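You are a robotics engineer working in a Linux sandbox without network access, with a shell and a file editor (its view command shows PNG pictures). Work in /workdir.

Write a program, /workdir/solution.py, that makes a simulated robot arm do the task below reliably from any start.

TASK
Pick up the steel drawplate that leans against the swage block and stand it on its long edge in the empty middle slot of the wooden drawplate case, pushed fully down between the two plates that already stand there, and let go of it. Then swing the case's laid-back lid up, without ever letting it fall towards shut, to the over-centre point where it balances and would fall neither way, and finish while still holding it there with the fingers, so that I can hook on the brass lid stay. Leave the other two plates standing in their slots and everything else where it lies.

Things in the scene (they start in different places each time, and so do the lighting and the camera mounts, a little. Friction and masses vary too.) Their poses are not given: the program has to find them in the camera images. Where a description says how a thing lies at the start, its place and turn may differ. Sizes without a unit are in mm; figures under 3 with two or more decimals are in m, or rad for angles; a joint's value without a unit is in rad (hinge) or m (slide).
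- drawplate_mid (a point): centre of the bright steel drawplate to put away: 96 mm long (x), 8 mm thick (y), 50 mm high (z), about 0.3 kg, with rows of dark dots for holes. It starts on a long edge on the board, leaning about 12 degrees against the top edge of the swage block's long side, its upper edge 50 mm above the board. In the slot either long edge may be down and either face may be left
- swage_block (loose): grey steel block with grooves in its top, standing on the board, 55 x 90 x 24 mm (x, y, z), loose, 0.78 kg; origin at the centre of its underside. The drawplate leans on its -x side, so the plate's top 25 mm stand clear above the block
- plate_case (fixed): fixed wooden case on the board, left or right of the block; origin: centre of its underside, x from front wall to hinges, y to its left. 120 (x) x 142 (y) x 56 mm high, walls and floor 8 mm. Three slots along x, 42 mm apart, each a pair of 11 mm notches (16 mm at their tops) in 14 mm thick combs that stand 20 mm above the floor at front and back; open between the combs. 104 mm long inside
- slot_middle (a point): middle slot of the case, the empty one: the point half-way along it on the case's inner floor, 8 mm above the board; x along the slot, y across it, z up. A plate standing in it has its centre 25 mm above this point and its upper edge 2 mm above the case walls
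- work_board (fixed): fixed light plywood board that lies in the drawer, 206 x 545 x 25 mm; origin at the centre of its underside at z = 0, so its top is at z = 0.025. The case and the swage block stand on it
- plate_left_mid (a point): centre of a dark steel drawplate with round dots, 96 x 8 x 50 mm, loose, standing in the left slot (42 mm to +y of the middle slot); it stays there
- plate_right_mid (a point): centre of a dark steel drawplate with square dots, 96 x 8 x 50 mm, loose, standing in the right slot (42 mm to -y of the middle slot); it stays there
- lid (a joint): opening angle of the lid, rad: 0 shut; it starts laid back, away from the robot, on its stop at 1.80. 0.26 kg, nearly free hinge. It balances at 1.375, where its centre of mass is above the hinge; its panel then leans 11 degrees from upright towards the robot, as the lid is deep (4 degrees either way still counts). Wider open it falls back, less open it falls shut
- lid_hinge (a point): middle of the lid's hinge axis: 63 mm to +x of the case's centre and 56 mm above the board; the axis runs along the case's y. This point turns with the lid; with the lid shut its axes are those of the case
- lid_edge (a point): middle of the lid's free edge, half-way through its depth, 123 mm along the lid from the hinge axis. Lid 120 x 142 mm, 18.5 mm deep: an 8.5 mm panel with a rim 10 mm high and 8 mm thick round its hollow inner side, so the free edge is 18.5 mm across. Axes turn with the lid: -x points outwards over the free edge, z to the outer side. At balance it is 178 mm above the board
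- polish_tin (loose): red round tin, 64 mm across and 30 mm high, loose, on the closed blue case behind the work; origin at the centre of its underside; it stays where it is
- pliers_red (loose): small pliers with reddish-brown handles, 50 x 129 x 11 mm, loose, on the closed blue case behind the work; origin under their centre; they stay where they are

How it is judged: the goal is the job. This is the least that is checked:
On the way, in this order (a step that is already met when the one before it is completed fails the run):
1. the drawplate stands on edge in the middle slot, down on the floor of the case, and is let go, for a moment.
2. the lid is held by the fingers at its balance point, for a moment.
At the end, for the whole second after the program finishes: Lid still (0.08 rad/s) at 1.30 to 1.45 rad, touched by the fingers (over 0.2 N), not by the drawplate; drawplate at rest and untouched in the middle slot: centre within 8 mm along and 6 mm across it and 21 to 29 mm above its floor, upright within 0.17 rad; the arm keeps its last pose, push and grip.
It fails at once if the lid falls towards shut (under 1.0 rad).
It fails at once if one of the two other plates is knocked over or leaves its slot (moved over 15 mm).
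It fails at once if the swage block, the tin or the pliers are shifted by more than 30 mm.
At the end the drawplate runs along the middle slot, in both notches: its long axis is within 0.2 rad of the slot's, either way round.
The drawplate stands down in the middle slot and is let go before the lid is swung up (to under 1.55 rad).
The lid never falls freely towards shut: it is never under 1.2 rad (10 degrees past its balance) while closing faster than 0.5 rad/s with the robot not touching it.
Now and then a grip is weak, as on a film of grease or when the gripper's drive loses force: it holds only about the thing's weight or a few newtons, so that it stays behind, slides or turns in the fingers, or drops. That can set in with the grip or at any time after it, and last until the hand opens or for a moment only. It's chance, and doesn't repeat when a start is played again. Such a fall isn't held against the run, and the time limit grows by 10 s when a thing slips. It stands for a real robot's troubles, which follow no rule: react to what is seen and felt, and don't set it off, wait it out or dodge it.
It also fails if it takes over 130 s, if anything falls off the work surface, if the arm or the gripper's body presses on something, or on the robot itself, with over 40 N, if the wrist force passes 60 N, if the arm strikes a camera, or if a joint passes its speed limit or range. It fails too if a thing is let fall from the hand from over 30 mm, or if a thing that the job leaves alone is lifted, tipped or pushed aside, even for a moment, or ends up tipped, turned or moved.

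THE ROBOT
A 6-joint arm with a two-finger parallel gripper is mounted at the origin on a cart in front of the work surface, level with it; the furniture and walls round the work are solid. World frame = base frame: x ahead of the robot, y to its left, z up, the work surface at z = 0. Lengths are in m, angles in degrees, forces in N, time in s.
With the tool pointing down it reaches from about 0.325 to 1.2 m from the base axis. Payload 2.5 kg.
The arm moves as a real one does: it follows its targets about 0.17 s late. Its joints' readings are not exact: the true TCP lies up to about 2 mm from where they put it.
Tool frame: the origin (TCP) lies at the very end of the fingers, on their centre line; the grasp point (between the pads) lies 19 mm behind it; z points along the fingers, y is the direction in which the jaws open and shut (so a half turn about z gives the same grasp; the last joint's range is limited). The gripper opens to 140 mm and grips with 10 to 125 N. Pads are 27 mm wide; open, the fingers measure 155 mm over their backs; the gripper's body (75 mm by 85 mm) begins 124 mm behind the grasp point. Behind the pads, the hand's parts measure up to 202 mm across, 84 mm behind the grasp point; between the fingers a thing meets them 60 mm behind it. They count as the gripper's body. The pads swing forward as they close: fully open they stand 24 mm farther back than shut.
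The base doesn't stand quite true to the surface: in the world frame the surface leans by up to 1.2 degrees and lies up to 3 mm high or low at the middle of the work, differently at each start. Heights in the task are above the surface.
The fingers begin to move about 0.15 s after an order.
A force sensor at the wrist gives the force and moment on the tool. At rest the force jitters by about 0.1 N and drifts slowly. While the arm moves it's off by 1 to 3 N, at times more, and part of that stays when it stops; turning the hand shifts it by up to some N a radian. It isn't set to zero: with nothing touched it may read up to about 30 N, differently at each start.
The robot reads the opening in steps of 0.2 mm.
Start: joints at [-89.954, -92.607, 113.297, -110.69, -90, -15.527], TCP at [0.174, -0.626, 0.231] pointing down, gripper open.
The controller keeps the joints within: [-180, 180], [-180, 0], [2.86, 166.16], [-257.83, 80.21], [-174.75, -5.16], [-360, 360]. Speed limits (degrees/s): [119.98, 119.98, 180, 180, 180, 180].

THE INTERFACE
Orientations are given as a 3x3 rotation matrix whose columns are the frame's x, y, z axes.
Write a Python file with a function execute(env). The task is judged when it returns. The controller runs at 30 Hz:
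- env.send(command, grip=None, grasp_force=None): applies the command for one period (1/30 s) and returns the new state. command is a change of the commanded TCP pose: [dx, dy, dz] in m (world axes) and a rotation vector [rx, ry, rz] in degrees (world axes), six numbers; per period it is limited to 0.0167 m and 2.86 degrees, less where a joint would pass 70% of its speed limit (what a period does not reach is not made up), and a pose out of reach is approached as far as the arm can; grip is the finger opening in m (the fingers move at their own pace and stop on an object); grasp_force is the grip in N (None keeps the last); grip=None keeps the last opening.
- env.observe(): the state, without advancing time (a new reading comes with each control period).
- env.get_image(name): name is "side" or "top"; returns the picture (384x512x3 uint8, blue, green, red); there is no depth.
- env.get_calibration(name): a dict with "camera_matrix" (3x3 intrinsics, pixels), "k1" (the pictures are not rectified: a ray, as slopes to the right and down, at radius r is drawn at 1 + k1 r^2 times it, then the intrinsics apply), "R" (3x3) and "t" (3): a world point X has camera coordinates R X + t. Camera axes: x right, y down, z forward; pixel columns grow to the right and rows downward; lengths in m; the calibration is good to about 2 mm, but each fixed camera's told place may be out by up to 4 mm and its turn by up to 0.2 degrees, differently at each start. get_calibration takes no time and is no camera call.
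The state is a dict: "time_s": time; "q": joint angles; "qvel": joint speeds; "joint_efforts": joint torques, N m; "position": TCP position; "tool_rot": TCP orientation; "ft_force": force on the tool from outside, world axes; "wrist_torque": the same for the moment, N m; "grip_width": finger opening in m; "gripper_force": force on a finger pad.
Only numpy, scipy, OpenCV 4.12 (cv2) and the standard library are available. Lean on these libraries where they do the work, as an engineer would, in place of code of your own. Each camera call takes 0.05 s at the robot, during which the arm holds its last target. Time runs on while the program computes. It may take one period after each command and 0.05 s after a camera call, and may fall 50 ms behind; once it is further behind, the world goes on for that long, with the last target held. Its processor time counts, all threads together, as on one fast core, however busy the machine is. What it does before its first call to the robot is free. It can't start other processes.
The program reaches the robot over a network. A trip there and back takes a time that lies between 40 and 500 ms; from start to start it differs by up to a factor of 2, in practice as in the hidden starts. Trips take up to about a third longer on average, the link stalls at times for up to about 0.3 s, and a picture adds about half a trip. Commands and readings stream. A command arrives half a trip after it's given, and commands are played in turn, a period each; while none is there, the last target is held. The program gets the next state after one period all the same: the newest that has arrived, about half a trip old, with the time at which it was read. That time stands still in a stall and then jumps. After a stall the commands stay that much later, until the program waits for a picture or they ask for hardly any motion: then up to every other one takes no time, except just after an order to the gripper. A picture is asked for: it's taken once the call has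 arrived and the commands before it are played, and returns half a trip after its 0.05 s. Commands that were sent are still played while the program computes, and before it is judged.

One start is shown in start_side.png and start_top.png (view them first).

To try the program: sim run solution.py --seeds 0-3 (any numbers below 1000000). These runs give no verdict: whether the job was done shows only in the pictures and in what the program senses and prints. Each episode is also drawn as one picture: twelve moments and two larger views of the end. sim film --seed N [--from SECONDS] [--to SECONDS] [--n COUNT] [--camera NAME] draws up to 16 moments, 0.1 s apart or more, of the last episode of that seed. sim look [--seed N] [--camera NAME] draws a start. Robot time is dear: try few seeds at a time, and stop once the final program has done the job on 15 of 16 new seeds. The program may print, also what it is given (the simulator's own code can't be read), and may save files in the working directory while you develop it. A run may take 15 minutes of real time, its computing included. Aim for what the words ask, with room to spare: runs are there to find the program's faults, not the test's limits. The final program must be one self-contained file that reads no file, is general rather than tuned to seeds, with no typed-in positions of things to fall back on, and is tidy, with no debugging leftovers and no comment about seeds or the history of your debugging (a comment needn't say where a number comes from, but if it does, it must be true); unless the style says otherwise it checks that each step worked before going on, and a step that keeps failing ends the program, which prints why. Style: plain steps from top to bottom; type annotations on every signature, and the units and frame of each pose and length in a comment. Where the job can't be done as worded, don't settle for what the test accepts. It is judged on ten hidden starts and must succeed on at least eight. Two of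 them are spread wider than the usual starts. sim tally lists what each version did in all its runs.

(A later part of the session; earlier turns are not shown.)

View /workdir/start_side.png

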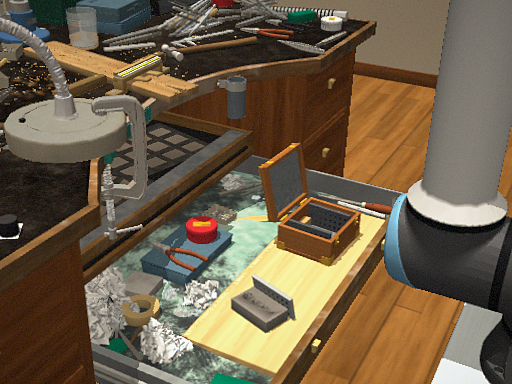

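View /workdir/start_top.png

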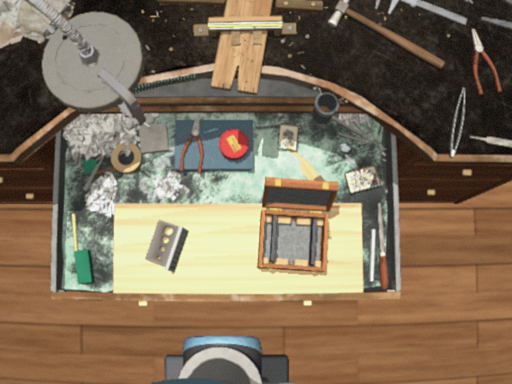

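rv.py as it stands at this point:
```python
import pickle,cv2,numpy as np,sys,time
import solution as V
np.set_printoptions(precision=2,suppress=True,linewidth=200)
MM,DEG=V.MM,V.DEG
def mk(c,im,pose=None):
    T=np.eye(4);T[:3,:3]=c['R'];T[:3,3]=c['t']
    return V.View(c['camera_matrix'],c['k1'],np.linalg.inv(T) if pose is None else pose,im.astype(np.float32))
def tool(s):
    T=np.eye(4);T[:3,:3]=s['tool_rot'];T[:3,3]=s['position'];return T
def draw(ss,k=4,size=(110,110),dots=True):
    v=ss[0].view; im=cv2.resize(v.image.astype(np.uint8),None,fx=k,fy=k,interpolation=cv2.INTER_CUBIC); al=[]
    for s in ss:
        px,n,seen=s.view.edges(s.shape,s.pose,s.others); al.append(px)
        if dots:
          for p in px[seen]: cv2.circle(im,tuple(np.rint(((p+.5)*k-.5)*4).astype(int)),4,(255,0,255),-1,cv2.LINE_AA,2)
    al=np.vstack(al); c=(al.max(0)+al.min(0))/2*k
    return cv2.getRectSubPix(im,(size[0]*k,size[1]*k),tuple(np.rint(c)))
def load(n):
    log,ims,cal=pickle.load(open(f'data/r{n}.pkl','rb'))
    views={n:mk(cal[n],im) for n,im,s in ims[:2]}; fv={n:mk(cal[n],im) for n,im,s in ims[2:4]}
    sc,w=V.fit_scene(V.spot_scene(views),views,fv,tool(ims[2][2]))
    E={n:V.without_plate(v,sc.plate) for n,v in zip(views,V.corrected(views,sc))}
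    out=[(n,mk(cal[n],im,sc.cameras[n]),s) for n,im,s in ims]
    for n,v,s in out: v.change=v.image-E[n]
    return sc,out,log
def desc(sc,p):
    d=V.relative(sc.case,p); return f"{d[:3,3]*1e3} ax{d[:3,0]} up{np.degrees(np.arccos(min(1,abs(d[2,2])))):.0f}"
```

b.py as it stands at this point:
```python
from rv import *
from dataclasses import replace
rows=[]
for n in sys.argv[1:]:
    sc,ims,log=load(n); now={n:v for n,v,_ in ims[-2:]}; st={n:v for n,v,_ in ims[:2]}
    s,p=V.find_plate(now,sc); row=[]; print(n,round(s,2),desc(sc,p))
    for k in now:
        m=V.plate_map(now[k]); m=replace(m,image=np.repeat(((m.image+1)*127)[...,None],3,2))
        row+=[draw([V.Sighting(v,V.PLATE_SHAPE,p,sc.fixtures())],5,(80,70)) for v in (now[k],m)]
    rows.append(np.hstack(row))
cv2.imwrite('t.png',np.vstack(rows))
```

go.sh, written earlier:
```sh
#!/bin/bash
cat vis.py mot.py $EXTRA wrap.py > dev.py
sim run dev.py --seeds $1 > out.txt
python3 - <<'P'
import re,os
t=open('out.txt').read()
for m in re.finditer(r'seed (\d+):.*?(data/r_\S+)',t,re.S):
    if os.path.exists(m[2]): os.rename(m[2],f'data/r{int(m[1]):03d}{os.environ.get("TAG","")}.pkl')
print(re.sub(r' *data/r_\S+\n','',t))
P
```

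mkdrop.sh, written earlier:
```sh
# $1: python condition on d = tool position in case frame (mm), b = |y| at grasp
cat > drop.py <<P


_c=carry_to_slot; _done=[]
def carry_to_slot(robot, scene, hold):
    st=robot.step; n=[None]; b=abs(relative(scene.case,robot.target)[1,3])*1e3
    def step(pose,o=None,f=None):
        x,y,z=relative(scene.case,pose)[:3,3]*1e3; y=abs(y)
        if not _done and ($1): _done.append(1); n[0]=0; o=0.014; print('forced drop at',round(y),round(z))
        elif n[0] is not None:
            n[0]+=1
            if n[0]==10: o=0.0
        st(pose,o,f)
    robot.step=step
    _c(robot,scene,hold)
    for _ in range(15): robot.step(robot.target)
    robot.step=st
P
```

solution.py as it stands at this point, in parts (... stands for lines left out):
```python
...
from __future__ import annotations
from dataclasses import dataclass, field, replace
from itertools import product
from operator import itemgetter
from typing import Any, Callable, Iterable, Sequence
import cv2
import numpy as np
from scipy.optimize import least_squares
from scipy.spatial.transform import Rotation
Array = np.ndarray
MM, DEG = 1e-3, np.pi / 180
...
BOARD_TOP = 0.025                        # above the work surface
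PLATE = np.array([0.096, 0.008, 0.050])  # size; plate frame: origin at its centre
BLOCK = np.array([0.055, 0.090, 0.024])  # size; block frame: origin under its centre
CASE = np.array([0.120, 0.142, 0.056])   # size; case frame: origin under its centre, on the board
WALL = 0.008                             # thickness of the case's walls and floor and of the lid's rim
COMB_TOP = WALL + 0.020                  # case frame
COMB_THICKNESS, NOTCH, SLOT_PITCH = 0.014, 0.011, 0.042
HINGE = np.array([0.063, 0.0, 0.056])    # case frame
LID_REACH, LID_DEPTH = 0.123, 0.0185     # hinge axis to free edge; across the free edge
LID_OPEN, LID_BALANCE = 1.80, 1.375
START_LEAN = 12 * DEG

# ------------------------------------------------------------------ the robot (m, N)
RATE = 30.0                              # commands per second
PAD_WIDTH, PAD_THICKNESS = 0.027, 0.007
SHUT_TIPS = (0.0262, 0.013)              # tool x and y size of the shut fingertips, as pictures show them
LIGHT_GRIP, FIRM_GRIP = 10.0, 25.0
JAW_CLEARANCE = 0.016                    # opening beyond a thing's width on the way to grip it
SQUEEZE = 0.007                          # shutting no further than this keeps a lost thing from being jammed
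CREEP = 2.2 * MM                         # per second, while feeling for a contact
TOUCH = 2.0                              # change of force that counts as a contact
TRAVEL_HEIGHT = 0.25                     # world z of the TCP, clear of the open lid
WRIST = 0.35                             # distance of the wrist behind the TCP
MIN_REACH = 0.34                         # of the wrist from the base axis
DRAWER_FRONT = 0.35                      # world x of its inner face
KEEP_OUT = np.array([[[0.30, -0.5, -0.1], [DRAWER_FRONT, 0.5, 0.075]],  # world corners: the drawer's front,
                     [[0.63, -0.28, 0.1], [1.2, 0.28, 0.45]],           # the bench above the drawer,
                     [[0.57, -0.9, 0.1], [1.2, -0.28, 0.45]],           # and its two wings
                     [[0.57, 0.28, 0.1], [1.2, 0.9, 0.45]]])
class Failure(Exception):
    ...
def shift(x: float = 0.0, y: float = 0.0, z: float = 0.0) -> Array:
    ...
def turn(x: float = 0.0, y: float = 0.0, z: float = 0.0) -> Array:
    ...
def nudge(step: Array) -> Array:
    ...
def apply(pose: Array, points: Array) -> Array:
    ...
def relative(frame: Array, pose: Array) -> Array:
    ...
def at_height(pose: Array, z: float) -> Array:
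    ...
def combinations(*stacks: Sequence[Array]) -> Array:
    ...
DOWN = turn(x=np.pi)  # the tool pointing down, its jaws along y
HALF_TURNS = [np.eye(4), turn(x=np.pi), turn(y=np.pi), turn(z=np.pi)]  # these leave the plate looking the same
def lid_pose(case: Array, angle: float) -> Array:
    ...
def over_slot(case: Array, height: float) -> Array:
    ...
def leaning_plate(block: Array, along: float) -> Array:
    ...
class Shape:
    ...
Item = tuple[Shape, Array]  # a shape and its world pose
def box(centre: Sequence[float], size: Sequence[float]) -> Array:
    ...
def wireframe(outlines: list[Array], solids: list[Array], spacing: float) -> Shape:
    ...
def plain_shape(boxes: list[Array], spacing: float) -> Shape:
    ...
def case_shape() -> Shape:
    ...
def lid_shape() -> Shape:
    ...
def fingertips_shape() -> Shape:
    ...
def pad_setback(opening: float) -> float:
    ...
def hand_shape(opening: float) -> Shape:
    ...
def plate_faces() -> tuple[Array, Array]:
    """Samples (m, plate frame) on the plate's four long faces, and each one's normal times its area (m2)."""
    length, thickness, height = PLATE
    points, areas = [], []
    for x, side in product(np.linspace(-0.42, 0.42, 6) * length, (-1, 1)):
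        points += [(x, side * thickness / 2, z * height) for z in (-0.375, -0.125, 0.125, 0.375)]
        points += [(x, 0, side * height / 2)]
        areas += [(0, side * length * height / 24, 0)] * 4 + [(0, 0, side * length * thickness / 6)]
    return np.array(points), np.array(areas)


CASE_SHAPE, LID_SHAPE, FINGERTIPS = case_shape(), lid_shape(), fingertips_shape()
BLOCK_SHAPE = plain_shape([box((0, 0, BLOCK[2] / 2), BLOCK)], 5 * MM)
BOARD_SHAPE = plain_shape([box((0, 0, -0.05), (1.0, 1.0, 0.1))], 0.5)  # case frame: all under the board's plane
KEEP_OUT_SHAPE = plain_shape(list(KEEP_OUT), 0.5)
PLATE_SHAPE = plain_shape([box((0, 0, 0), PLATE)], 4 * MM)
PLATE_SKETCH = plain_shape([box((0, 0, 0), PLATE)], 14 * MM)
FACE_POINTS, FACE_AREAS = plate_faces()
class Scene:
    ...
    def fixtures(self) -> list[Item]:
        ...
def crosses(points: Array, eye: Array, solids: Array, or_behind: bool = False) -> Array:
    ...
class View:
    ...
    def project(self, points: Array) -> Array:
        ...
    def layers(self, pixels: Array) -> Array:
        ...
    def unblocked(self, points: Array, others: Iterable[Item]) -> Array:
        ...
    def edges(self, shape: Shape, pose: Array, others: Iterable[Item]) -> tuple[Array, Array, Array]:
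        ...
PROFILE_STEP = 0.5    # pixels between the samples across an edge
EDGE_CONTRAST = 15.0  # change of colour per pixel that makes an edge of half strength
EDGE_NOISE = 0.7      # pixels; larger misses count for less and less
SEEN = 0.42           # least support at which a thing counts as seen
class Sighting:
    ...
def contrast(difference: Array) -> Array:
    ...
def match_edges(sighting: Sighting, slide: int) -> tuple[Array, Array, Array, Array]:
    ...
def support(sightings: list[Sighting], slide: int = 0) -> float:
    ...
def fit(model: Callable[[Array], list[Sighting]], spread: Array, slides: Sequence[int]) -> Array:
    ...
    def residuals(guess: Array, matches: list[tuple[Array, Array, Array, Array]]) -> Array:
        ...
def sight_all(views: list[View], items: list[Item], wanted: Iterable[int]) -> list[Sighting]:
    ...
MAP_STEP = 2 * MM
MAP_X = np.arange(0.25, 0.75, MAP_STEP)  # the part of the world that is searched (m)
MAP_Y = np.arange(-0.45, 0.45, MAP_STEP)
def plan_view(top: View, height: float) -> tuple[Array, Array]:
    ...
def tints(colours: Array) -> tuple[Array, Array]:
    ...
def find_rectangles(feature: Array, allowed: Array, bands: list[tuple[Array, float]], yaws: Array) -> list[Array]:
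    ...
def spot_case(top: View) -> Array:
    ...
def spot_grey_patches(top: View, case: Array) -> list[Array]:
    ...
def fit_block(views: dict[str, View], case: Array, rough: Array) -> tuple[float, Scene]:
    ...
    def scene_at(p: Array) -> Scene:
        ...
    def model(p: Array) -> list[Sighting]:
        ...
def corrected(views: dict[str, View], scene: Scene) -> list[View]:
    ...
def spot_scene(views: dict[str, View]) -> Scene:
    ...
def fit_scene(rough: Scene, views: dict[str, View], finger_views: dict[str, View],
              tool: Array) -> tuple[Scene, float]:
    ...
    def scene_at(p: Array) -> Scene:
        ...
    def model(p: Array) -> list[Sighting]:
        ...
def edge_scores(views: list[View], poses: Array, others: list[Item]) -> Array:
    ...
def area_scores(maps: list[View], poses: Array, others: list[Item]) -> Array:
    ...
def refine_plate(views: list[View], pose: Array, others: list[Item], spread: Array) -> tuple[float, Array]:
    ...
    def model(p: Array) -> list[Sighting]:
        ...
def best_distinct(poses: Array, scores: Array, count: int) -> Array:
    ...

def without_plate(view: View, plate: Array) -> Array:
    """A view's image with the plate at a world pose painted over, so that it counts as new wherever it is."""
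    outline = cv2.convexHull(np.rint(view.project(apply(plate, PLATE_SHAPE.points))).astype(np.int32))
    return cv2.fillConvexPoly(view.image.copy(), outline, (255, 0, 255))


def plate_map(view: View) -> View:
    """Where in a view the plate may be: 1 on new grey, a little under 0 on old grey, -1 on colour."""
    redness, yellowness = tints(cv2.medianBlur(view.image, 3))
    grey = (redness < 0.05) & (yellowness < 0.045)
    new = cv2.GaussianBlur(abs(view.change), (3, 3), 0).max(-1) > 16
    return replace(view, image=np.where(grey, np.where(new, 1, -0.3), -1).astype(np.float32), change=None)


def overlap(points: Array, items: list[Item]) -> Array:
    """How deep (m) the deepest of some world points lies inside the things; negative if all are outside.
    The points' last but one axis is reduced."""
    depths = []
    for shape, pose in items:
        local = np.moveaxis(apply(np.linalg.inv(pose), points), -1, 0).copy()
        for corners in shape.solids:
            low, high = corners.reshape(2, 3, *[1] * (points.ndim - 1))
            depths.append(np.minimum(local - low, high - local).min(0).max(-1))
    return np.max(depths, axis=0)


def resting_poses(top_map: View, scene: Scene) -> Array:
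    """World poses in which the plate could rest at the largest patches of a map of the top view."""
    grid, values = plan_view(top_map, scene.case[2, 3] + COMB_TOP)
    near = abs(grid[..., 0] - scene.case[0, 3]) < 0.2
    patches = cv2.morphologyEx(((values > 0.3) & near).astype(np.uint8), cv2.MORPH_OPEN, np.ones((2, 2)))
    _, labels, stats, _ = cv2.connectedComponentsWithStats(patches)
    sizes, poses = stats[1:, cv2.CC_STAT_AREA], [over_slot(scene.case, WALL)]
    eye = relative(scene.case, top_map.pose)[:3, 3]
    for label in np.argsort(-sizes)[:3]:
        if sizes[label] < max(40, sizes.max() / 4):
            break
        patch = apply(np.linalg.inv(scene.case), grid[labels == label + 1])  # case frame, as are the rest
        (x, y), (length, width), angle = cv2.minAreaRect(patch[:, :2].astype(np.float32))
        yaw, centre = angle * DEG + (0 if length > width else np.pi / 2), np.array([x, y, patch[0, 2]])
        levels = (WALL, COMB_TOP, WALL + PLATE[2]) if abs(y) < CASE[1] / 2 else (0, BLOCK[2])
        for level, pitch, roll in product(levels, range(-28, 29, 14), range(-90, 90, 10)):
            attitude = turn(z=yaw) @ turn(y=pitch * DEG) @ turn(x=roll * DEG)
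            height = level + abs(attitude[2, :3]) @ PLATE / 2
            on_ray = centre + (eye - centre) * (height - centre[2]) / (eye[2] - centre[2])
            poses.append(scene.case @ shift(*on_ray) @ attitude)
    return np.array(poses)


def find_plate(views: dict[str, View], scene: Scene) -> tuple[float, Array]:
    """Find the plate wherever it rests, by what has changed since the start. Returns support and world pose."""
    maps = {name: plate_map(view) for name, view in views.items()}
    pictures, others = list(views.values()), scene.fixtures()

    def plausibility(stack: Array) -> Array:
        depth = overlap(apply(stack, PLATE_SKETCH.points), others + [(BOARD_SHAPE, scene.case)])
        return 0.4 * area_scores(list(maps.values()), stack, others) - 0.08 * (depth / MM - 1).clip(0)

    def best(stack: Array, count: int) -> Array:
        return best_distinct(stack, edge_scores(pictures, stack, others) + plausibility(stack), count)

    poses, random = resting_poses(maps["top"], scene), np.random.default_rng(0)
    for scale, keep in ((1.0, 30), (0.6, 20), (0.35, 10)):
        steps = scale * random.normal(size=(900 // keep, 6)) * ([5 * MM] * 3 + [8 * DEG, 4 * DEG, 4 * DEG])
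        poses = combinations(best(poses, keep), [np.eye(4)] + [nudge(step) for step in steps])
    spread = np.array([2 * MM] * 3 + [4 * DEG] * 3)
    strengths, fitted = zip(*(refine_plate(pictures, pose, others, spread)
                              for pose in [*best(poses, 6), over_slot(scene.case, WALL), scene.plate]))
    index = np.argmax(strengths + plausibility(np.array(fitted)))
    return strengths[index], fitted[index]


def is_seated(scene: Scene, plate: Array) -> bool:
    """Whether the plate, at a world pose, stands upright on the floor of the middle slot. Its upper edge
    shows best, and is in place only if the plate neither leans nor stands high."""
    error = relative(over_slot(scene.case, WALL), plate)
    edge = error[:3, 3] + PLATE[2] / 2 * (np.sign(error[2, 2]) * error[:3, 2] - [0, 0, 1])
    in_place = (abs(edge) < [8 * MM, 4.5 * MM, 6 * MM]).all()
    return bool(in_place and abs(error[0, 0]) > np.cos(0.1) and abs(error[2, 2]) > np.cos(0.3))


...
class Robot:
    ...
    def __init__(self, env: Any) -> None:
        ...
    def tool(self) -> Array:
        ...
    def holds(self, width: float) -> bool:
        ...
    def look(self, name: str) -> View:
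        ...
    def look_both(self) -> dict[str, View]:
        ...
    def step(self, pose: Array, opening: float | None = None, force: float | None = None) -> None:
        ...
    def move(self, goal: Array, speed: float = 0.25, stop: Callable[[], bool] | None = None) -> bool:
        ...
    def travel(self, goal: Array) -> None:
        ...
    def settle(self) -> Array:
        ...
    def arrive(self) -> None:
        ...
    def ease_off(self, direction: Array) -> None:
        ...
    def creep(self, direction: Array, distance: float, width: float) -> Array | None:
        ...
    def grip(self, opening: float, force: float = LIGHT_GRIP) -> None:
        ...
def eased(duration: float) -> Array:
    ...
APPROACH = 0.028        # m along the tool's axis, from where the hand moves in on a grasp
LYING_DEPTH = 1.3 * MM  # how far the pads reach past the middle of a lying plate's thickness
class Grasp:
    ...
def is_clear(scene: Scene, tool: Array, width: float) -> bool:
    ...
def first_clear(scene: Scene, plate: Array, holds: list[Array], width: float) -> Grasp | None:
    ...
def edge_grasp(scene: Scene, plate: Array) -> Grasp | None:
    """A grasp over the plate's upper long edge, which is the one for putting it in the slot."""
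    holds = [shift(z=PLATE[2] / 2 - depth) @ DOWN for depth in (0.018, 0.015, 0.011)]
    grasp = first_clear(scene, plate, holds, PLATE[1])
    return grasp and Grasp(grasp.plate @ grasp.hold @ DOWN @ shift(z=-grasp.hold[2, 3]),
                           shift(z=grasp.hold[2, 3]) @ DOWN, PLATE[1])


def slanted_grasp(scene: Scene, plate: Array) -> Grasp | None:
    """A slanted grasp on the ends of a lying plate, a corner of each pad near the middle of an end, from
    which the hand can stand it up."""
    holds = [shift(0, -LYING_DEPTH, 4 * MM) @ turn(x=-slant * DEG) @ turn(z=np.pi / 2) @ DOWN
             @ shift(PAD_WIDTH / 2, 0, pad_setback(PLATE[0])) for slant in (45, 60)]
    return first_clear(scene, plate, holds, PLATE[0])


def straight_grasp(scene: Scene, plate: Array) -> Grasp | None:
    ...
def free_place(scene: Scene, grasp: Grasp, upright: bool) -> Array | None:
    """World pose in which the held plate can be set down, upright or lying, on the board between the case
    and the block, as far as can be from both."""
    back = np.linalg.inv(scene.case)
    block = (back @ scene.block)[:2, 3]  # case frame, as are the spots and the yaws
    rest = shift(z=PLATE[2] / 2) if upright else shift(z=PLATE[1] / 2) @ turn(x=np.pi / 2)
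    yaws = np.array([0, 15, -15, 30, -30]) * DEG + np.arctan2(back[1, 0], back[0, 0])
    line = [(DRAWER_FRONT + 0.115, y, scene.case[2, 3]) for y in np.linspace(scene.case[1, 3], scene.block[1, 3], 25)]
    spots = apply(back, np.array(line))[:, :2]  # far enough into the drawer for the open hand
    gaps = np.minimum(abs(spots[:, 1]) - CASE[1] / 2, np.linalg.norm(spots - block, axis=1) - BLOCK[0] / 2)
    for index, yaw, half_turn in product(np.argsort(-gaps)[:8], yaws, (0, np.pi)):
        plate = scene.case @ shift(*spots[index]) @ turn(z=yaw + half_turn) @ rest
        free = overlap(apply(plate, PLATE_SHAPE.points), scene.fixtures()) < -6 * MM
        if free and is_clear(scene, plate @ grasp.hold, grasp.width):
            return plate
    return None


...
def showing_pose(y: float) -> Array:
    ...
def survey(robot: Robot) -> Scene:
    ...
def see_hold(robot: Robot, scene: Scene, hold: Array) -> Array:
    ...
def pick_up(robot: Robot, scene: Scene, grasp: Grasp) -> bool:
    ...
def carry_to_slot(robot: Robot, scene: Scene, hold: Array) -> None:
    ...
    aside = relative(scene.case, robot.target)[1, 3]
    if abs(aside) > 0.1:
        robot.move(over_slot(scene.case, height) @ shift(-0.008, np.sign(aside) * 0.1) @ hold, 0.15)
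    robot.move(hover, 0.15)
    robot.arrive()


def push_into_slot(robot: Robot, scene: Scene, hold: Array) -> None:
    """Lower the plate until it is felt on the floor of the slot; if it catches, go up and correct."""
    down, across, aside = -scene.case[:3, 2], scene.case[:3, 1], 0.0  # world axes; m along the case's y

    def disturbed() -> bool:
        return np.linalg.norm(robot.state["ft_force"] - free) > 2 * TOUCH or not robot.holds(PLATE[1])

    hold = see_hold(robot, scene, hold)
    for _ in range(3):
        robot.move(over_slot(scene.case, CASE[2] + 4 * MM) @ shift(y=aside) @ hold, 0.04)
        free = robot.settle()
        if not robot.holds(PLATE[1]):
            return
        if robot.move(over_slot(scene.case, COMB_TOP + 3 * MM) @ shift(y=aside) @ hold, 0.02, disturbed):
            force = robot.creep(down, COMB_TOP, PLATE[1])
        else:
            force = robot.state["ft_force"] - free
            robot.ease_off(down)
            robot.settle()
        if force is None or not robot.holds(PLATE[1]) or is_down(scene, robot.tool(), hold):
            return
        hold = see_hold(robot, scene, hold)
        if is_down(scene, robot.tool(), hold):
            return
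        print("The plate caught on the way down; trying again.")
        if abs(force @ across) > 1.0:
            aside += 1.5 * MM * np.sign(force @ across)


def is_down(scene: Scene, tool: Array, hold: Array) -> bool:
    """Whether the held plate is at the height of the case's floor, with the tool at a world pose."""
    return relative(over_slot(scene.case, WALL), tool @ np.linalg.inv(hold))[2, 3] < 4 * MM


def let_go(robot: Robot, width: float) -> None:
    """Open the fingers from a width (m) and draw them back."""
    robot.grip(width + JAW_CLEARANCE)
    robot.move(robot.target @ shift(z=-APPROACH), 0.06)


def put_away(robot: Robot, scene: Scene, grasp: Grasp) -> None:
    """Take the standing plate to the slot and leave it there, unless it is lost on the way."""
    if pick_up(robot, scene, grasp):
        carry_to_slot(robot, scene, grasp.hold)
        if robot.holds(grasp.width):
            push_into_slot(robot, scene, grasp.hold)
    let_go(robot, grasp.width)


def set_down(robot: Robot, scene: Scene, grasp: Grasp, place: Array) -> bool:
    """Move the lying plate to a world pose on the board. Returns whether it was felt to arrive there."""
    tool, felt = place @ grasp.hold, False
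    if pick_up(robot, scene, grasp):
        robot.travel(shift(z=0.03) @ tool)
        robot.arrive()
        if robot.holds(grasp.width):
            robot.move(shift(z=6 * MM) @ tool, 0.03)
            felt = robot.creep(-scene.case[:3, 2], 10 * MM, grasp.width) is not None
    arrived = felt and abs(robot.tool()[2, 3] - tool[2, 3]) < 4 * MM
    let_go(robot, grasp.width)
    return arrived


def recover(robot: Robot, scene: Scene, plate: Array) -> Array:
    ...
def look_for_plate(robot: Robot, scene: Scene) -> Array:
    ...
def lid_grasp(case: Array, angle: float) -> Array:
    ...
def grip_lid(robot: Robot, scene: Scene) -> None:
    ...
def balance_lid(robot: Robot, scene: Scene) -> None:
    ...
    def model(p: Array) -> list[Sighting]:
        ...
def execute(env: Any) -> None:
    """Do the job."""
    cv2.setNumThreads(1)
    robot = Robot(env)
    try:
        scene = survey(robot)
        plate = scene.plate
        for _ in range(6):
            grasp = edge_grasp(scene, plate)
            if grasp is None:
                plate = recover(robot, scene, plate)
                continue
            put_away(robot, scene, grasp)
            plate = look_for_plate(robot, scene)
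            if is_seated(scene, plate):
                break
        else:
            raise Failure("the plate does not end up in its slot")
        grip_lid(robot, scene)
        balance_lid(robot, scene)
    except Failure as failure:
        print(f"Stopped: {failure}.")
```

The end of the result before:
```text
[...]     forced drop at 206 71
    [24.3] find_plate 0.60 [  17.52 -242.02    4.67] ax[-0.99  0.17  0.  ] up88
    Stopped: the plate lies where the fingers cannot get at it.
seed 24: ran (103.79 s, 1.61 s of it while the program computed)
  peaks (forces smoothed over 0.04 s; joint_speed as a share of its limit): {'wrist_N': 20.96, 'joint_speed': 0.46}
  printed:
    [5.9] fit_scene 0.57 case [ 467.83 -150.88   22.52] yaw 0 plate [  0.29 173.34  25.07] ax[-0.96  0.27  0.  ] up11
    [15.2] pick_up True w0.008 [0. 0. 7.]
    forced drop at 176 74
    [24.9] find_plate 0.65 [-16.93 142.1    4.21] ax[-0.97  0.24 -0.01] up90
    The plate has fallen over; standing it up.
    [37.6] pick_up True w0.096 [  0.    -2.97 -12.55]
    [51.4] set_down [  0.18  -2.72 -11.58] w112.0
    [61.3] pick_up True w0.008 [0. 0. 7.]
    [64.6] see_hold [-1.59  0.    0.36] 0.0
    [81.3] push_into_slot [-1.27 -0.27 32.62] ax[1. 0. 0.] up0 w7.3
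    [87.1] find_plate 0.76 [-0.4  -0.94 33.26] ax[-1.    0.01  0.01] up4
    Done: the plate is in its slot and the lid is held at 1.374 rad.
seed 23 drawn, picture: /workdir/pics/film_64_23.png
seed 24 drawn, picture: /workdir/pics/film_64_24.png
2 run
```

```bash
cd /workdir; python3 - <<'E'
t=open('solution.py').read()
def rep(a,b):
    global t
    assert a in t,a
    t=t.replace(a,b)
def between(a,b,new):
    global t
    i=t.index(a); j=t.index(b,i); t=t[:i]+new+t[j:]
between("    line = [(DRAWER","    gaps =",'''    lanes = np.r_[np.linspace(scene.case[1, 3], scene.block[1, 3], 25), grasp.plate[1, 3]]  # world y
    line = np.array([(DRAWER_FRONT + 0.115, y, scene.case[2, 3]) for y in lanes])
    spots = apply(back, line)[:, :2]  # far enough into the drawer for the open hand
''')
rep('''on the board between the case
    and the block, as far as can be from both."""''','''on the board: between the
    case and the block or near where it lay, and as far as can be from both."""''')
rep("np.argsort(-gaps)[:8]","np.argsort(-gaps)[:10]")
between("    return grasp and Grasp(","def slanted_grasp",'''    if grasp is None:
        return None
    hold = shift(z=grasp.hold[2, 3]) @ DOWN
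    plate = grasp.plate @ grasp.hold @ np.linalg.inv(hold)
    # Aim a little to the side that faces up, so the fingers draw a leaning plate off what it leans on.
    return Grasp(plate @ shift(y=0.8 * MM * np.sign(plate[2, 1])), hold, grasp.width)


''')
between("def push_into_slot(","def is_down(",'''def push_into_slot(robot: Robot, scene: Scene, hold: Array) -> bool:
    """Lower the plate into the slot; if it catches, go up and correct. Returns whether it was felt on
    the floor."""
    down, across, aside = -scene.case[:3, 2], scene.case[:3, 1], 0.0  # world axes; m along the case's y

    def disturbed() -> bool:
        return np.linalg.norm(robot.state["ft_force"] - free) > 2 * TOUCH or not robot.holds(PLATE[1])

    hold = see_hold(robot, scene, hold)
    for _ in range(3):
        robot.move(over_slot(scene.case, CASE[2] + 4 * MM) @ shift(y=aside) @ hold, 0.04)
        free = robot.settle()
        if not robot.holds(PLATE[1]):
            return False
        if robot.move(over_slot(scene.case, COMB_TOP + 3 * MM) @ shift(y=aside) @ hold, 0.02, disturbed):
            force = robot.creep(down, COMB_TOP, PLATE[1])
        else:
            force = robot.state["ft_force"] - free
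            robot.ease_off(down)
            robot.settle()
        if force is None or not robot.holds(PLATE[1]):
            return False
        if not is_down(scene, robot.tool(), hold):
            hold = see_hold(robot, scene, hold)  # it may have slid down in the fingers
        if is_down(scene, robot.tool(), hold):
            return True
        print("The plate caught on the way down; trying again.")
        if abs(force @ across) > 1.0:
            aside += 1.5 * MM * np.sign(force @ across)
    return False


''')
between("def put_away(","def set_down(",'''def put_away(robot: Robot, scene: Scene, grasp: Grasp) -> bool:
    """Take the standing plate to the slot and let go. Returns whether it was felt on the slot's floor."""
    felt = False
    if pick_up(robot, scene, grasp):
        carry_to_slot(robot, scene, grasp.hold)
        felt = robot.holds(grasp.width) and push_into_slot(robot, scene, grasp.hold)
    let_go(robot, grasp.width)
    return felt


''')
rep('''            put_away(robot, scene, grasp)
''','''            if put_away(robot, scene, grasp) and robot.state["time_s"] > LAST_LOOK:
                break
''')
rep("TRAVEL_HEIGHT = 0.25 ","LAST_LOOK = 105.0                        # s; later than this, having felt the slot's floor must do\nTRAVEL_HEIGHT = 0.25 ")
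rep("the robot (m, N)","the robot (m, N, s)")
open('solution.py','w').write(t)
E
sed -i 's/^_trace(.push_into_slot.,lambda a,r:f"/&{r} /' trace.py
bash mkdrop.sh "z>70"; TAG=c EXTRA=drop.py ./go.sh 23; ./go.sh 30-35
```

```text
seed 23: ran (27.64 s, 1.21 s of it while the program computed)
  peaks (forces smoothed over 0.04 s; joint_speed as a share of its limit): {'wrist_N': 4.6, 'joint_speed': 0.43}
  printed:
    [5.7] fit_scene 0.53 case [448.39  87.79  24.92] yaw -11 plate [  21.04 -208.73   25.06] ax[-0.99  0.16 -0.  ] up12
    [14.2] pick_up True w0.008 [0. 0. 7.]
    forced drop at 207 71
    [24.4] find_plate 0.59 [  10.8  -238.39    4.62] ax[-0.98  0.17  0.01] up90
    Stopped: the plate lies where the fingers cannot get at it.
seed 23 drawn, picture: /workdir/pics/film_65_23.png
1 run

seed 30: ran (57.83 s, 1.56 s of it while the program computed)
  peaks (forces smoothed over 0.04 s; joint_speed as a share of its limit): {'wrist_N': 16.4, 'joint_speed': 0.43}
  printed:
    [5.3] fit_scene 0.61 case [441.31  81.12  20.14] yaw 3 plate [ -24.99 -288.28   25.13] ax[-0.84  0.54 -0.  ] up11
    [13.5] pick_up True w0.008 [0. 0. 7.]
    [17.1] see_hold [ 1.2  -0.    0.12] 0.0
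    [32.5] push_into_slot True [ 1.73 -0.14 33.38] ax[1. 0. 0.] up0 w7.1
    [39.0] find_plate 0.71 [-4.07 13.83 40.48] ax[1.   0.01 0.01] up35
    [48.4] pick_up False w0.008 [0. 0. 7.]
    [54.8] find_plate 0.46 [-5.03 16.95 53.79] ax[0.99 0.09 0.06] up31
    Stopped: the plate lies where the fingers cannot get at it.
seed 31: ran (58.03 s, 1.19 s of it while the program computed)
  peaks (forces smoothed over 0.04 s; joint_speed as a share of its limit): {'wrist_N': 18.27, 'joint_speed': 0.32}
  printed:
    [5.6] fit_scene 0.60 case [ 445.3  -221.51   22.08] yaw -1 plate [ 24.26 221.73  25.03] ax[-0.9   0.44  0.  ] up11
    [15.4] pick_up True w0.008 [0. 0. 7.]
    [19.1] see_hold [-0.33  0.    1.03] 0.0
    [35.7] push_into_slot True [-0.12 -0.24 33.34] ax[1. 0. 0.] up0 w7.1
    [41.4] find_plate 0.71 [ 0.64  0.63 33.2 ] ax[ 1.   -0.02 -0.01] up1
    Done: the plate is in its slot and the lid is held at 1.375 rad.
seed 32: ran (56.23 s, 1.17 s of it while the program computed)
  peaks (forces smoothed over 0.04 s; joint_speed as a share of its limit): {'wrist_N': 17.62, 'joint_speed': 0.35}
  printed:
    [5.9] fit_scene 0.59 case [446.47 -86.52  23.81] yaw -5 plate [-23.66 211.79  25.16] ax[-0.98 -0.2  -0.  ] up11
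    [14.7] pick_up True w0.008 [0. 0. 7.]
    [18.3] see_hold [-0.33 -0.    0.35] 0.0
    [34.5] push_into_slot True [ 0.06 -0.25 33.5 ] ax[ 1. -0.  0.] up0 w7.3
    [40.3] find_plate 0.74 [-0.38 -0.83 33.05] ax[ 1. -0. -0.] up2
    Done: the plate is in its slot and the lid is held at 1.377 rad.
seed 33: stopped at 65.81 s: the force at the wrist passed 60 N (65.81 s, 1.44 s of it while the program computed)
  peaks (forces smoothed over 0.04 s; joint_speed as a share of its limit): {'wrist_N': 60.83, 'joint_speed': 0.34}
  printed:
    [6.0] fit_scene 0.63 case [441.46 -99.1   24.64] yaw -7 plate [-24.47 235.4   25.02] ax[-0.92 -0.4  -0.  ] up11
    [15.4] pick_up True w0.008 [0. 0. 7.]
    [19.2] see_hold [0.33 0.   0.53] 0.0
    [35.2] push_into_slot True [ 0.57 -0.17 33.79] ax[ 1. -0.  0.] up0 w7.1
    [41.2] find_plate 0.67 [ 0.07 14.59 40.55] ax[ 1.   -0.01 -0.01] up36
    [51.5] pick_up False w0.008 [0. 0. 7.]
    [57.4] find_plate 0.69 [-0.08 21.18 40.28] ax[ 1.  0. -0.] up34
seed 34: ran (59.34 s, 1.27 s of it while the program computed)
  peaks (forces smoothed over 0.04 s; joint_speed as a share of its limit): {'wrist_N': 16.16, 'joint_speed': 0.47}
  printed:
    [5.8] fit_scene 0.54 case [416.45 138.43  22.44] yaw 4 plate [  27.94 -316.13   25.31] ax[-0.99 -0.12  0.  ] up12
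    [15.1] pick_up True w0.008 [0. 0. 7.]
    [19.1] see_hold [-0.28  0.    0.55] 0.0
    [35.1] push_into_slot True [ 0.05 -0.07 33.66] ax[ 1. -0.  0.] up0 w7.1
    [41.9] find_plate 0.72 [ 0.26  0.11 32.96] ax[ 1. -0. -0.] up1
    Done: the plate is in its slot and the lid is held at 1.375 rad.
seed 35: ran (56.13 s, 1.14 s of it while the program computed)
  peaks (forces smoothed over 0.04 s; joint_speed as a share of its limit): {'wrist_N': 14.14, 'joint_speed': 0.32}
  printed:
    [5.5] fit_scene 0.61 case [ 420.04 -204.89   23.78] yaw 13 plate [ 74.35 187.22  25.21] ax[-1.    0.02 -0.  ] up13
    [14.9] pick_up True w0.008 [0. 0. 7.]
    [18.6] see_hold [0.11 0.   0.42] 0.0
    [34.6] push_into_slot True [ 0.29 -0.24 33.23] ax[1. 0. 0.] up0 w7.1
    [40.4] find_plate 0.72 [-0.05  1.22 33.12] ax[ 1. -0. -0.] up1
    Done: the plate is in its slot and the lid is held at 1.380 rad.
seed 30 drawn, picture: /workdir/pics/film_71_30.png
seed 31 drawn, picture: /workdir/pics/film_71_31.png
seed 32 drawn, picture: /workdir/pics/film_71_32.png
seed 33 drawn, picture: /workdir/pics/film_71_33.png
seed 34 drawn, picture: /workdir/pics/film_71_34.png
seed 35 drawn, picture: /workdir/pics/film_71_35.png
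6 run
```

```bash
cd /workdir; cat > b.py <<'E'
from rv import *
from dataclasses import replace
rows=[]
for a in sys.argv[1:]:
    n,k=a.split(':'); k=int(k)
    sc,ims,log=load(n); now={n:v for n,v,_ in ims[k:][:2]}
    s,p=V.find_plate(now,sc); row=[]; P=list(now.values()); M=[V.plate_map(v) for v in P]; o=sc.fixtures()
    q=V.refine_plate(P,V.over_slot(sc.case,.008),o,np.array([2*MM]*3+[4*DEG]*3))[1]
    for x in(p,q):
        st=x[None]; print(n,desc(sc,x),[V.area_scores([m],st,o) for m in M],V.overlap(V.apply(st,V.PLATE_SKETCH.points),o)*1e3,[round(V.support([V.Sighting(v,V.PLATE_SHAPE,x,o)]),2) for v in P])
    for k in now:
        m=V.plate_map(now[k]); m=replace(m,image=np.repeat(((m.image+1)*127)[...,None],3,2))
        row+=[draw([V.Sighting(v,V.PLATE_SHAPE,p,sc.fixtures())],5,(80,70)) for v in (now[k],m)]
    rows.append(np.hstack(row))
cv2.imwrite('t.png',np.vstack(rows))
E
python3 b.py 030:5 033:5 023c:-2 026:-2
```

View /workdir/t.png

```text
030 [-4.07 13.83 40.48] ax[1.   0.01 0.01] up35 [array([0.48]), array([0.37])] [0.29] [0.8, 0.64]
030 [ 0.75 -0.37 33.16] ax[1.   0.   0.01] up1 [array([0.46]), array([0.22])] [0.11] [0.82, 0.62]
033 [ 0.07 14.59 40.55] ax[ 1.   -0.01 -0.01] up36 [array([0.39]), array([0.4])] [0.35] [0.75, 0.62]
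033 [ 0.81 -0.98 32.74] ax[ 1. -0. -0.] up1 [array([0.35]), array([0.16])] [0.45] [0.79, 0.69]
023c [  10.8  -238.39    4.62] ax[-0.98  0.17  0.01] up90 [array([0.43]), array([0.99])] [-8.29] [0.64, 0.56]
023c [ 0.34  0.01 32.91] ax[1.   0.   0.01] up0 [array([-0.31]), array([-0.1])] [0.29] [0.13, 0.11]
026 [ 2.69 13.7  38.2 ] ax[-1.    0.01 -0.01] up76 [array([0.29]), array([1.])] [1.22] [0.74, 0.75]
026 [ 1.73 -3.91 32.79] ax[ 1.   -0.02  0.03] up4 [array([0.1]), array([0.26])] [2.17] [0.19, 0.51]
```

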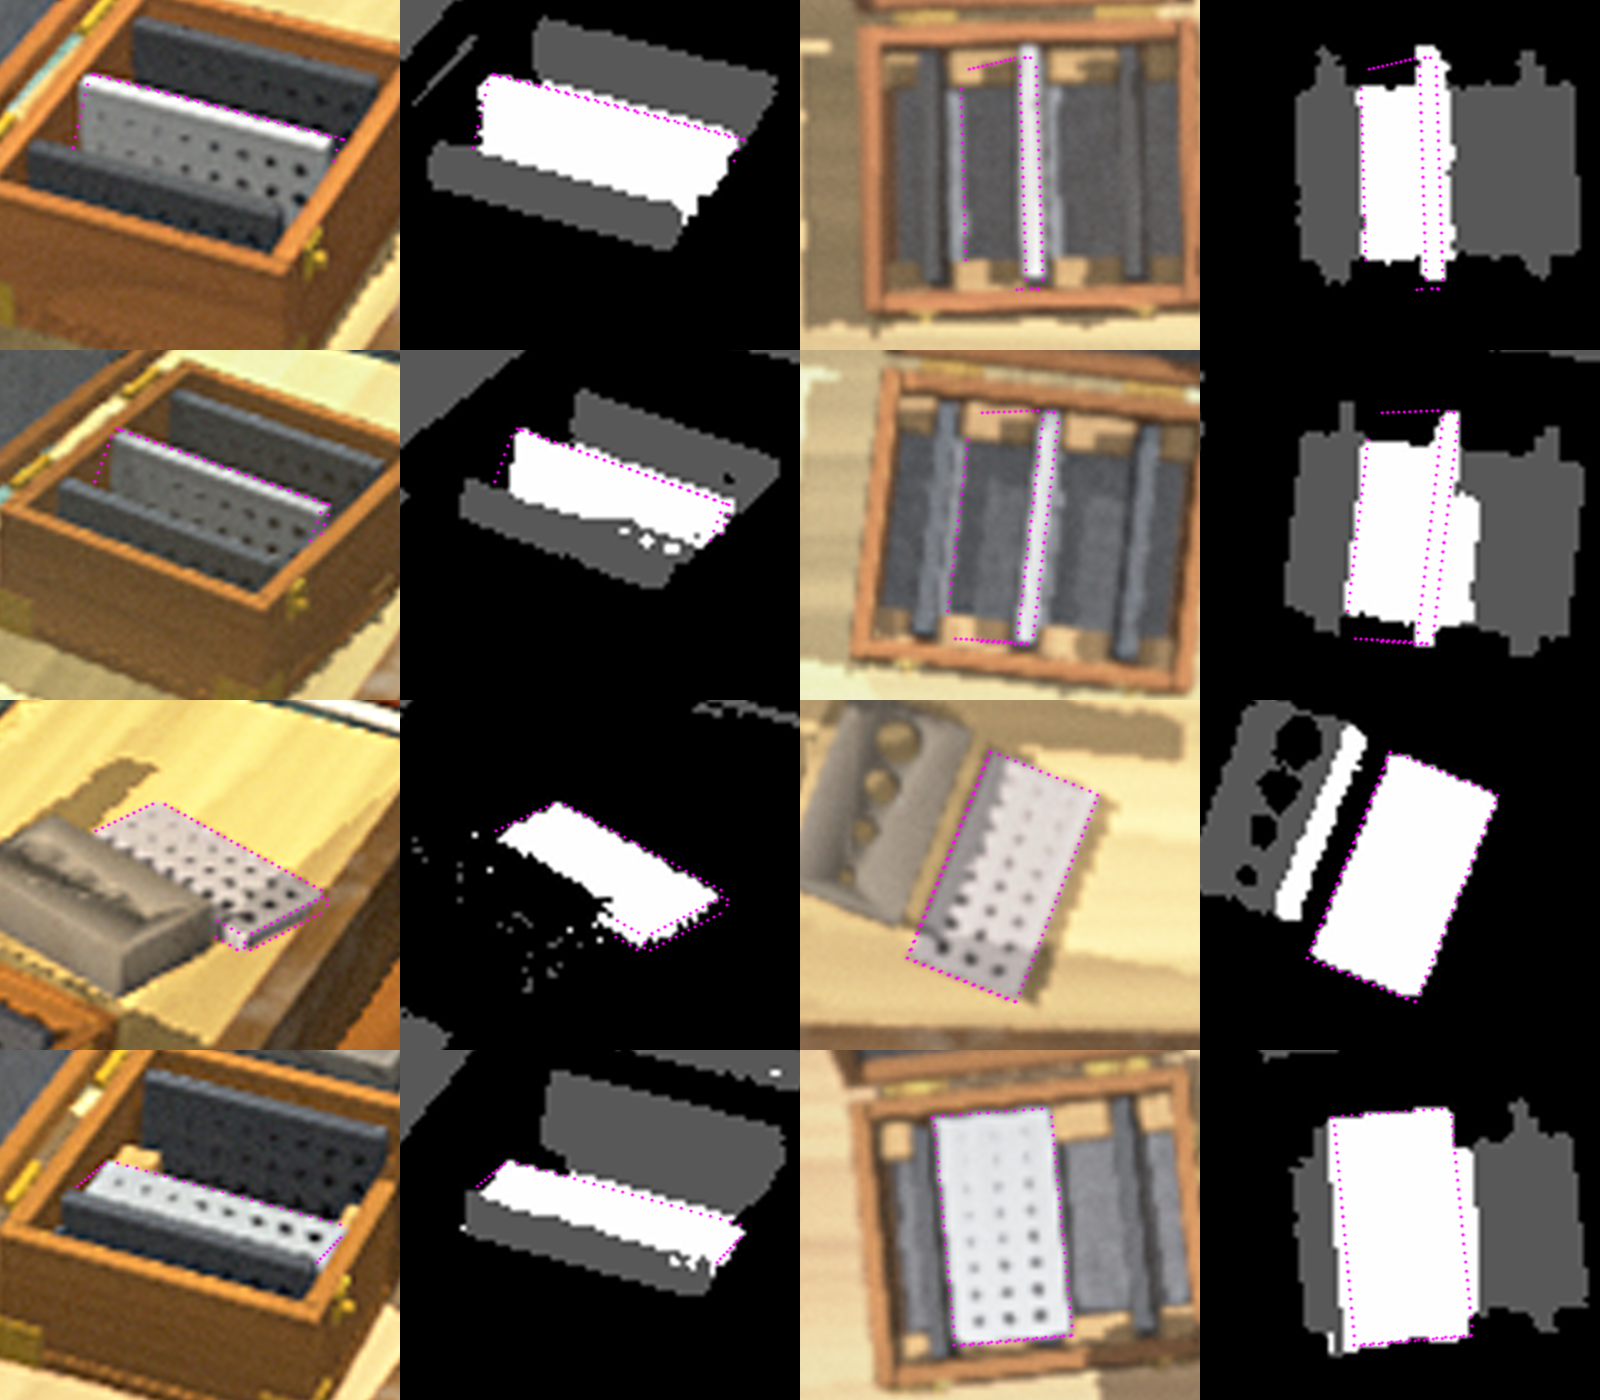

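```bash
cd /workdir; python3 - <<'E'
t=open('solution.py').read()
def rep(a,b):
    global t
    assert a in t,a
    t=t.replace(a,b)
def between(a,b,new):
    global t
    i=t.index(a); j=t.index(b,i); t=t[:i]+new+t[j:]
between("def plate_map(","def overlap(",'''def is_grey(image: Array) -> Array:
    """Which pixels may be steel."""
    redness, yellowness = tints(cv2.medianBlur(image, 3))
    return (redness < 0.05) & (yellowness < 0.045)


def plate_map(view: View) -> View:
    """How much each pixel of a view speaks for the plate (1) or against it (-1)."""
    change = cv2.GaussianBlur(view.change, (3, 3), 0)
    coloured, unchanged = ~is_grey(view.image), abs(change).max(-1) < 16
    maybe_shadow = is_grey(view.image - view.change) & (change.mean(-1) < 0)
    votes = np.select([coloured, unchanged, maybe_shadow], [-1.0, -0.3, 0.1], 1.0)
    return replace(view, image=votes.astype(np.float32), change=None)


''')
rep("(values > 0.3) & near","(values > 0) & near")
rep("np.linspace(-0.42, 0.42, 6)","np.linspace(-0.44, 0.44, 6)")
between("    strengths, fitted = zip(","def is_seated",'''    strengths, fitted = zip(*(refine_plate(pictures, pose, others, spread)
                              for pose in [over_slot(scene.case, WALL), scene.plate, *best(poses, 6)]))
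    index = np.argmax(strengths + plausibility(np.array(fitted)))
    # The seated plate's shadow can pass for a leaning face, so the slot wins if its edges fit about as well.
    if is_seated(scene, fitted[0]) and strengths[0] > max(SEEN, strengths[index] - 0.12):
        index = 0
    return strengths[index], fitted[index]


''')
open('solution.py','w').write(t)
E
cat > h.py <<'E'
from rv import *
import glob
from multiprocessing import Pool
def f(fn):
    n=fn[6:-4]; o=[]
    try: sc,ims,log=load(n)
    except Exception as e: return ''
    for k in range(4,len(ims)-1):
        if ims[k][0]=='side' and ims[k+1][0]=='top' and ims[k][2]['position'][1]<-.4:
            now={n:v for n,v,_ in ims[k:][:2]}; P=list(now.values())
            s,p=V.find_plate(now,sc); s0,q=V.refine_plate(P,V.over_slot(sc.case,.008),sc.fixtures(),np.array([2*MM]*3+[4*DEG]*3))
            o.append(f"{n}:{k} {V.is_seated(sc,p)} {s:.2f} seat {s0:.2f} {desc(sc,p)}")
    return '\n'.join(o)
for r in Pool(4).map(f,sorted(glob.glob('data/r*.pkl'))):
    if r: print(r)
E
OMP_NUM_THREADS=1 python3 h.py
```

```text
000:5 True 0.75 seat 0.75 [ 2.85  1.52 33.14] ax[ 1.  0. -0.] up4
001:5 False 0.68 seat 0.47 [ 1.54  1.98 35.23] ax[ 1.    0.04 -0.01] up83
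002:5 True 0.66 seat 0.66 [ 3.06 -0.26 33.01] ax[ 1. -0.  0.] up0
003:5 True 0.69 seat 0.69 [ 1.64 -1.84 32.56] ax[ 1.   -0.   -0.01] up0
004:6 True 0.77 seat 0.77 [-0.3   1.29 33.24] ax[ 1.   -0.01 -0.01] up3
005:6 True 0.71 seat 0.71 [ 0.56  0.1  33.09] ax[ 1. -0. -0.] up1
006:6 True 0.72 seat 0.72 [ 0.48 -1.19 33.11] ax[ 1.  0. -0.] up1
007:6 True 0.71 seat 0.71 [ 0.31  1.55 33.41] ax[ 1.   -0.01 -0.  ] up2
008:6 True 0.71 seat 0.71 [-0.08 -0.28 32.85] ax[ 1.  0. -0.] up1
009:6 True 0.74 seat 0.74 [ 0.03 -0.61 32.55] ax[ 1.   -0.01 -0.  ] up1
010:6 True 0.68 seat 0.68 [-0.25  0.   33.24] ax[ 1.  0. -0.] up0
011:6 True 0.66 seat 0.66 [ 0.41 -0.02 32.74] ax[1. 0. 0.] up0
012:6 True 0.78 seat 0.78 [ 0.43 -1.91 32.98] ax[ 1.   -0.01 -0.01] up4
013:7 True 0.77 seat 0.77 [ 0.44 -0.95 33.04] ax[ 1.   -0.01 -0.01] up3
014:5 True 0.66 seat 0.66 [ 0.75  0.63 32.96] ax[ 1. -0.  0.] up1
015:5 True 0.73 seat 0.73 [ 0.83 -0.46 32.84] ax[ 1. -0.  0.] up1
016:4 False 0.69 seat 0.12 [ -2.28 106.36   4.25] ax[-1.    0.04 -0.01] up90
016:6 False 0.70 seat 0.13 [  3.35 136.38  24.89] ax[-1.    0.01  0.02] up3
016:9 True 0.77 seat 0.77 [ 0.36 -1.39 33.05] ax[ 1.   -0.01 -0.  ] up3
017:4 False 0.69 seat 0.11 [  32.1  -299.39    3.09] ax[ 0.98  0.21 -0.  ] up90
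017b:4 False 0.68 seat 0.12 [  12.41 -293.57    3.41] ax[ 1.    0.07 -0.01] up90
017b:7 True 0.71 seat 0.71 [ 0.71 -0.91 32.84] ax[1. 0. 0.] up1
018:5 False 0.65 seat 0.11 [-30.05 117.9    4.5 ] ax[-0.99  0.15  0.01] up90
018b:4 False 0.65 seat 0.13 [-20.3  131.19   4.17] ax[ 1.    0.01 -0.  ] up89
018b:7 True 0.71 seat 0.71 [-0.02 -1.02 32.72] ax[ 1.   -0.   -0.01] up3
019:4 False 0.66 seat 0.11 [-46.08 189.86   5.01] ax[0.97 0.25 0.01] up89
019:6 False 0.63 seat 0.11 [-48.49 182.26   5.06] ax[-1.    0.01  0.01] up89
019:8 False 0.65 seat 0.11 [-48.1  182.36  24.58] ax[1.   0.01 0.01] up1
019:11 True 0.74 seat 0.74 [-0.04 -0.2  32.89] ax[ 1. -0. -0.] up3
019b:4 False 0.65 seat 0.11 [-50.81 202.06   5.06] ax[ 0.98  0.21 -0.01] up89
019b:7 True 0.73 seat 0.73 [ 0.87 -0.8  32.92] ax[ 1. -0. -0.] up3
020:4 True 0.66 seat 0.66 [-2.6  -1.17 32.55] ax[ 1.   -0.01 -0.  ] up3
021:4 True 0.72 seat 0.72 [-1.4  -0.   33.27] ax[1. 0. 0.] up0
022:4 True 0.78 seat 0.78 [-1.8  -0.86 32.91] ax[ 1.   -0.01 -0.  ] up3
023:4 False 0.60 seat 0.11 [  17.41 -241.84    5.  ] ax[-0.99  0.16  0.  ] up88
023b:4 False 0.60 seat 0.11 [  17.5  -242.04    4.7 ] ax[-0.99  0.16  0.  ] up88
023c:4 False 0.59 seat 0.11 [  10.76 -238.69    4.53] ax[-0.98  0.18  0.01] up89
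024:4 False 0.66 seat 0.12 [-12.45 141.94   4.18] ax[-0.96  0.29 -0.01] up89
024:6 False 0.66 seat 0.12 [ -9.31 139.93   4.37] ax[-0.96  0.27 -0.01] up89
024:8 False 0.74 seat 0.12 [ -2.6  120.25  25.51] ax[-1.    0.03  0.01] up3
024:11 True 0.75 seat 0.75 [-0.13  2.03 33.11] ax[ 1.   -0.01  0.  ] up3
024b:4 False 0.66 seat 0.12 [-17.06 142.36   4.59] ax[-0.97  0.24 -0.01] up90
024b:7 True 0.75 seat 0.75 [ 0.5   1.98 33.09] ax[ 1.   -0.01  0.  ] up3
025:5 False 0.63 seat 0.30 [-1.99 13.93 33.09] ax[ 1.    0.01 -0.01] up88
026:4 False 0.75 seat 0.37 [ 2.75 13.56 37.23] ax[-1.    0.01 -0.  ] up77
030:5 True 0.69 seat 0.69 [ 0.75 -0.37 33.16] ax[1.   0.   0.01] up1
030:7 False 0.68 seat 0.48 [ 1.52  4.12 33.29] ax[1.   0.   0.01] up8
031:5 True 0.70 seat 0.70 [ 0.06  0.63 33.33] ax[ 1.   -0.01 -0.  ] up2
032:5 True 0.74 seat 0.74 [-0.38 -0.83 33.05] ax[ 1. -0. -0.] up2
033:5 True 0.73 seat 0.73 [ 0.81 -0.98 32.74] ax[ 1. -0. -0.] up1
033:7 True 0.59 seat 0.59 [ 0.74 -1.26 27.36] ax[ 1.   -0.01 -0.01] up2
034:5 True 0.71 seat 0.71 [ 0.32  0.14 32.89] ax[ 1. -0. -0.] up1
035:5 True 0.72 seat 0.72 [-0.05  1.22 33.12] ax[ 1. -0. -0.] up1
```

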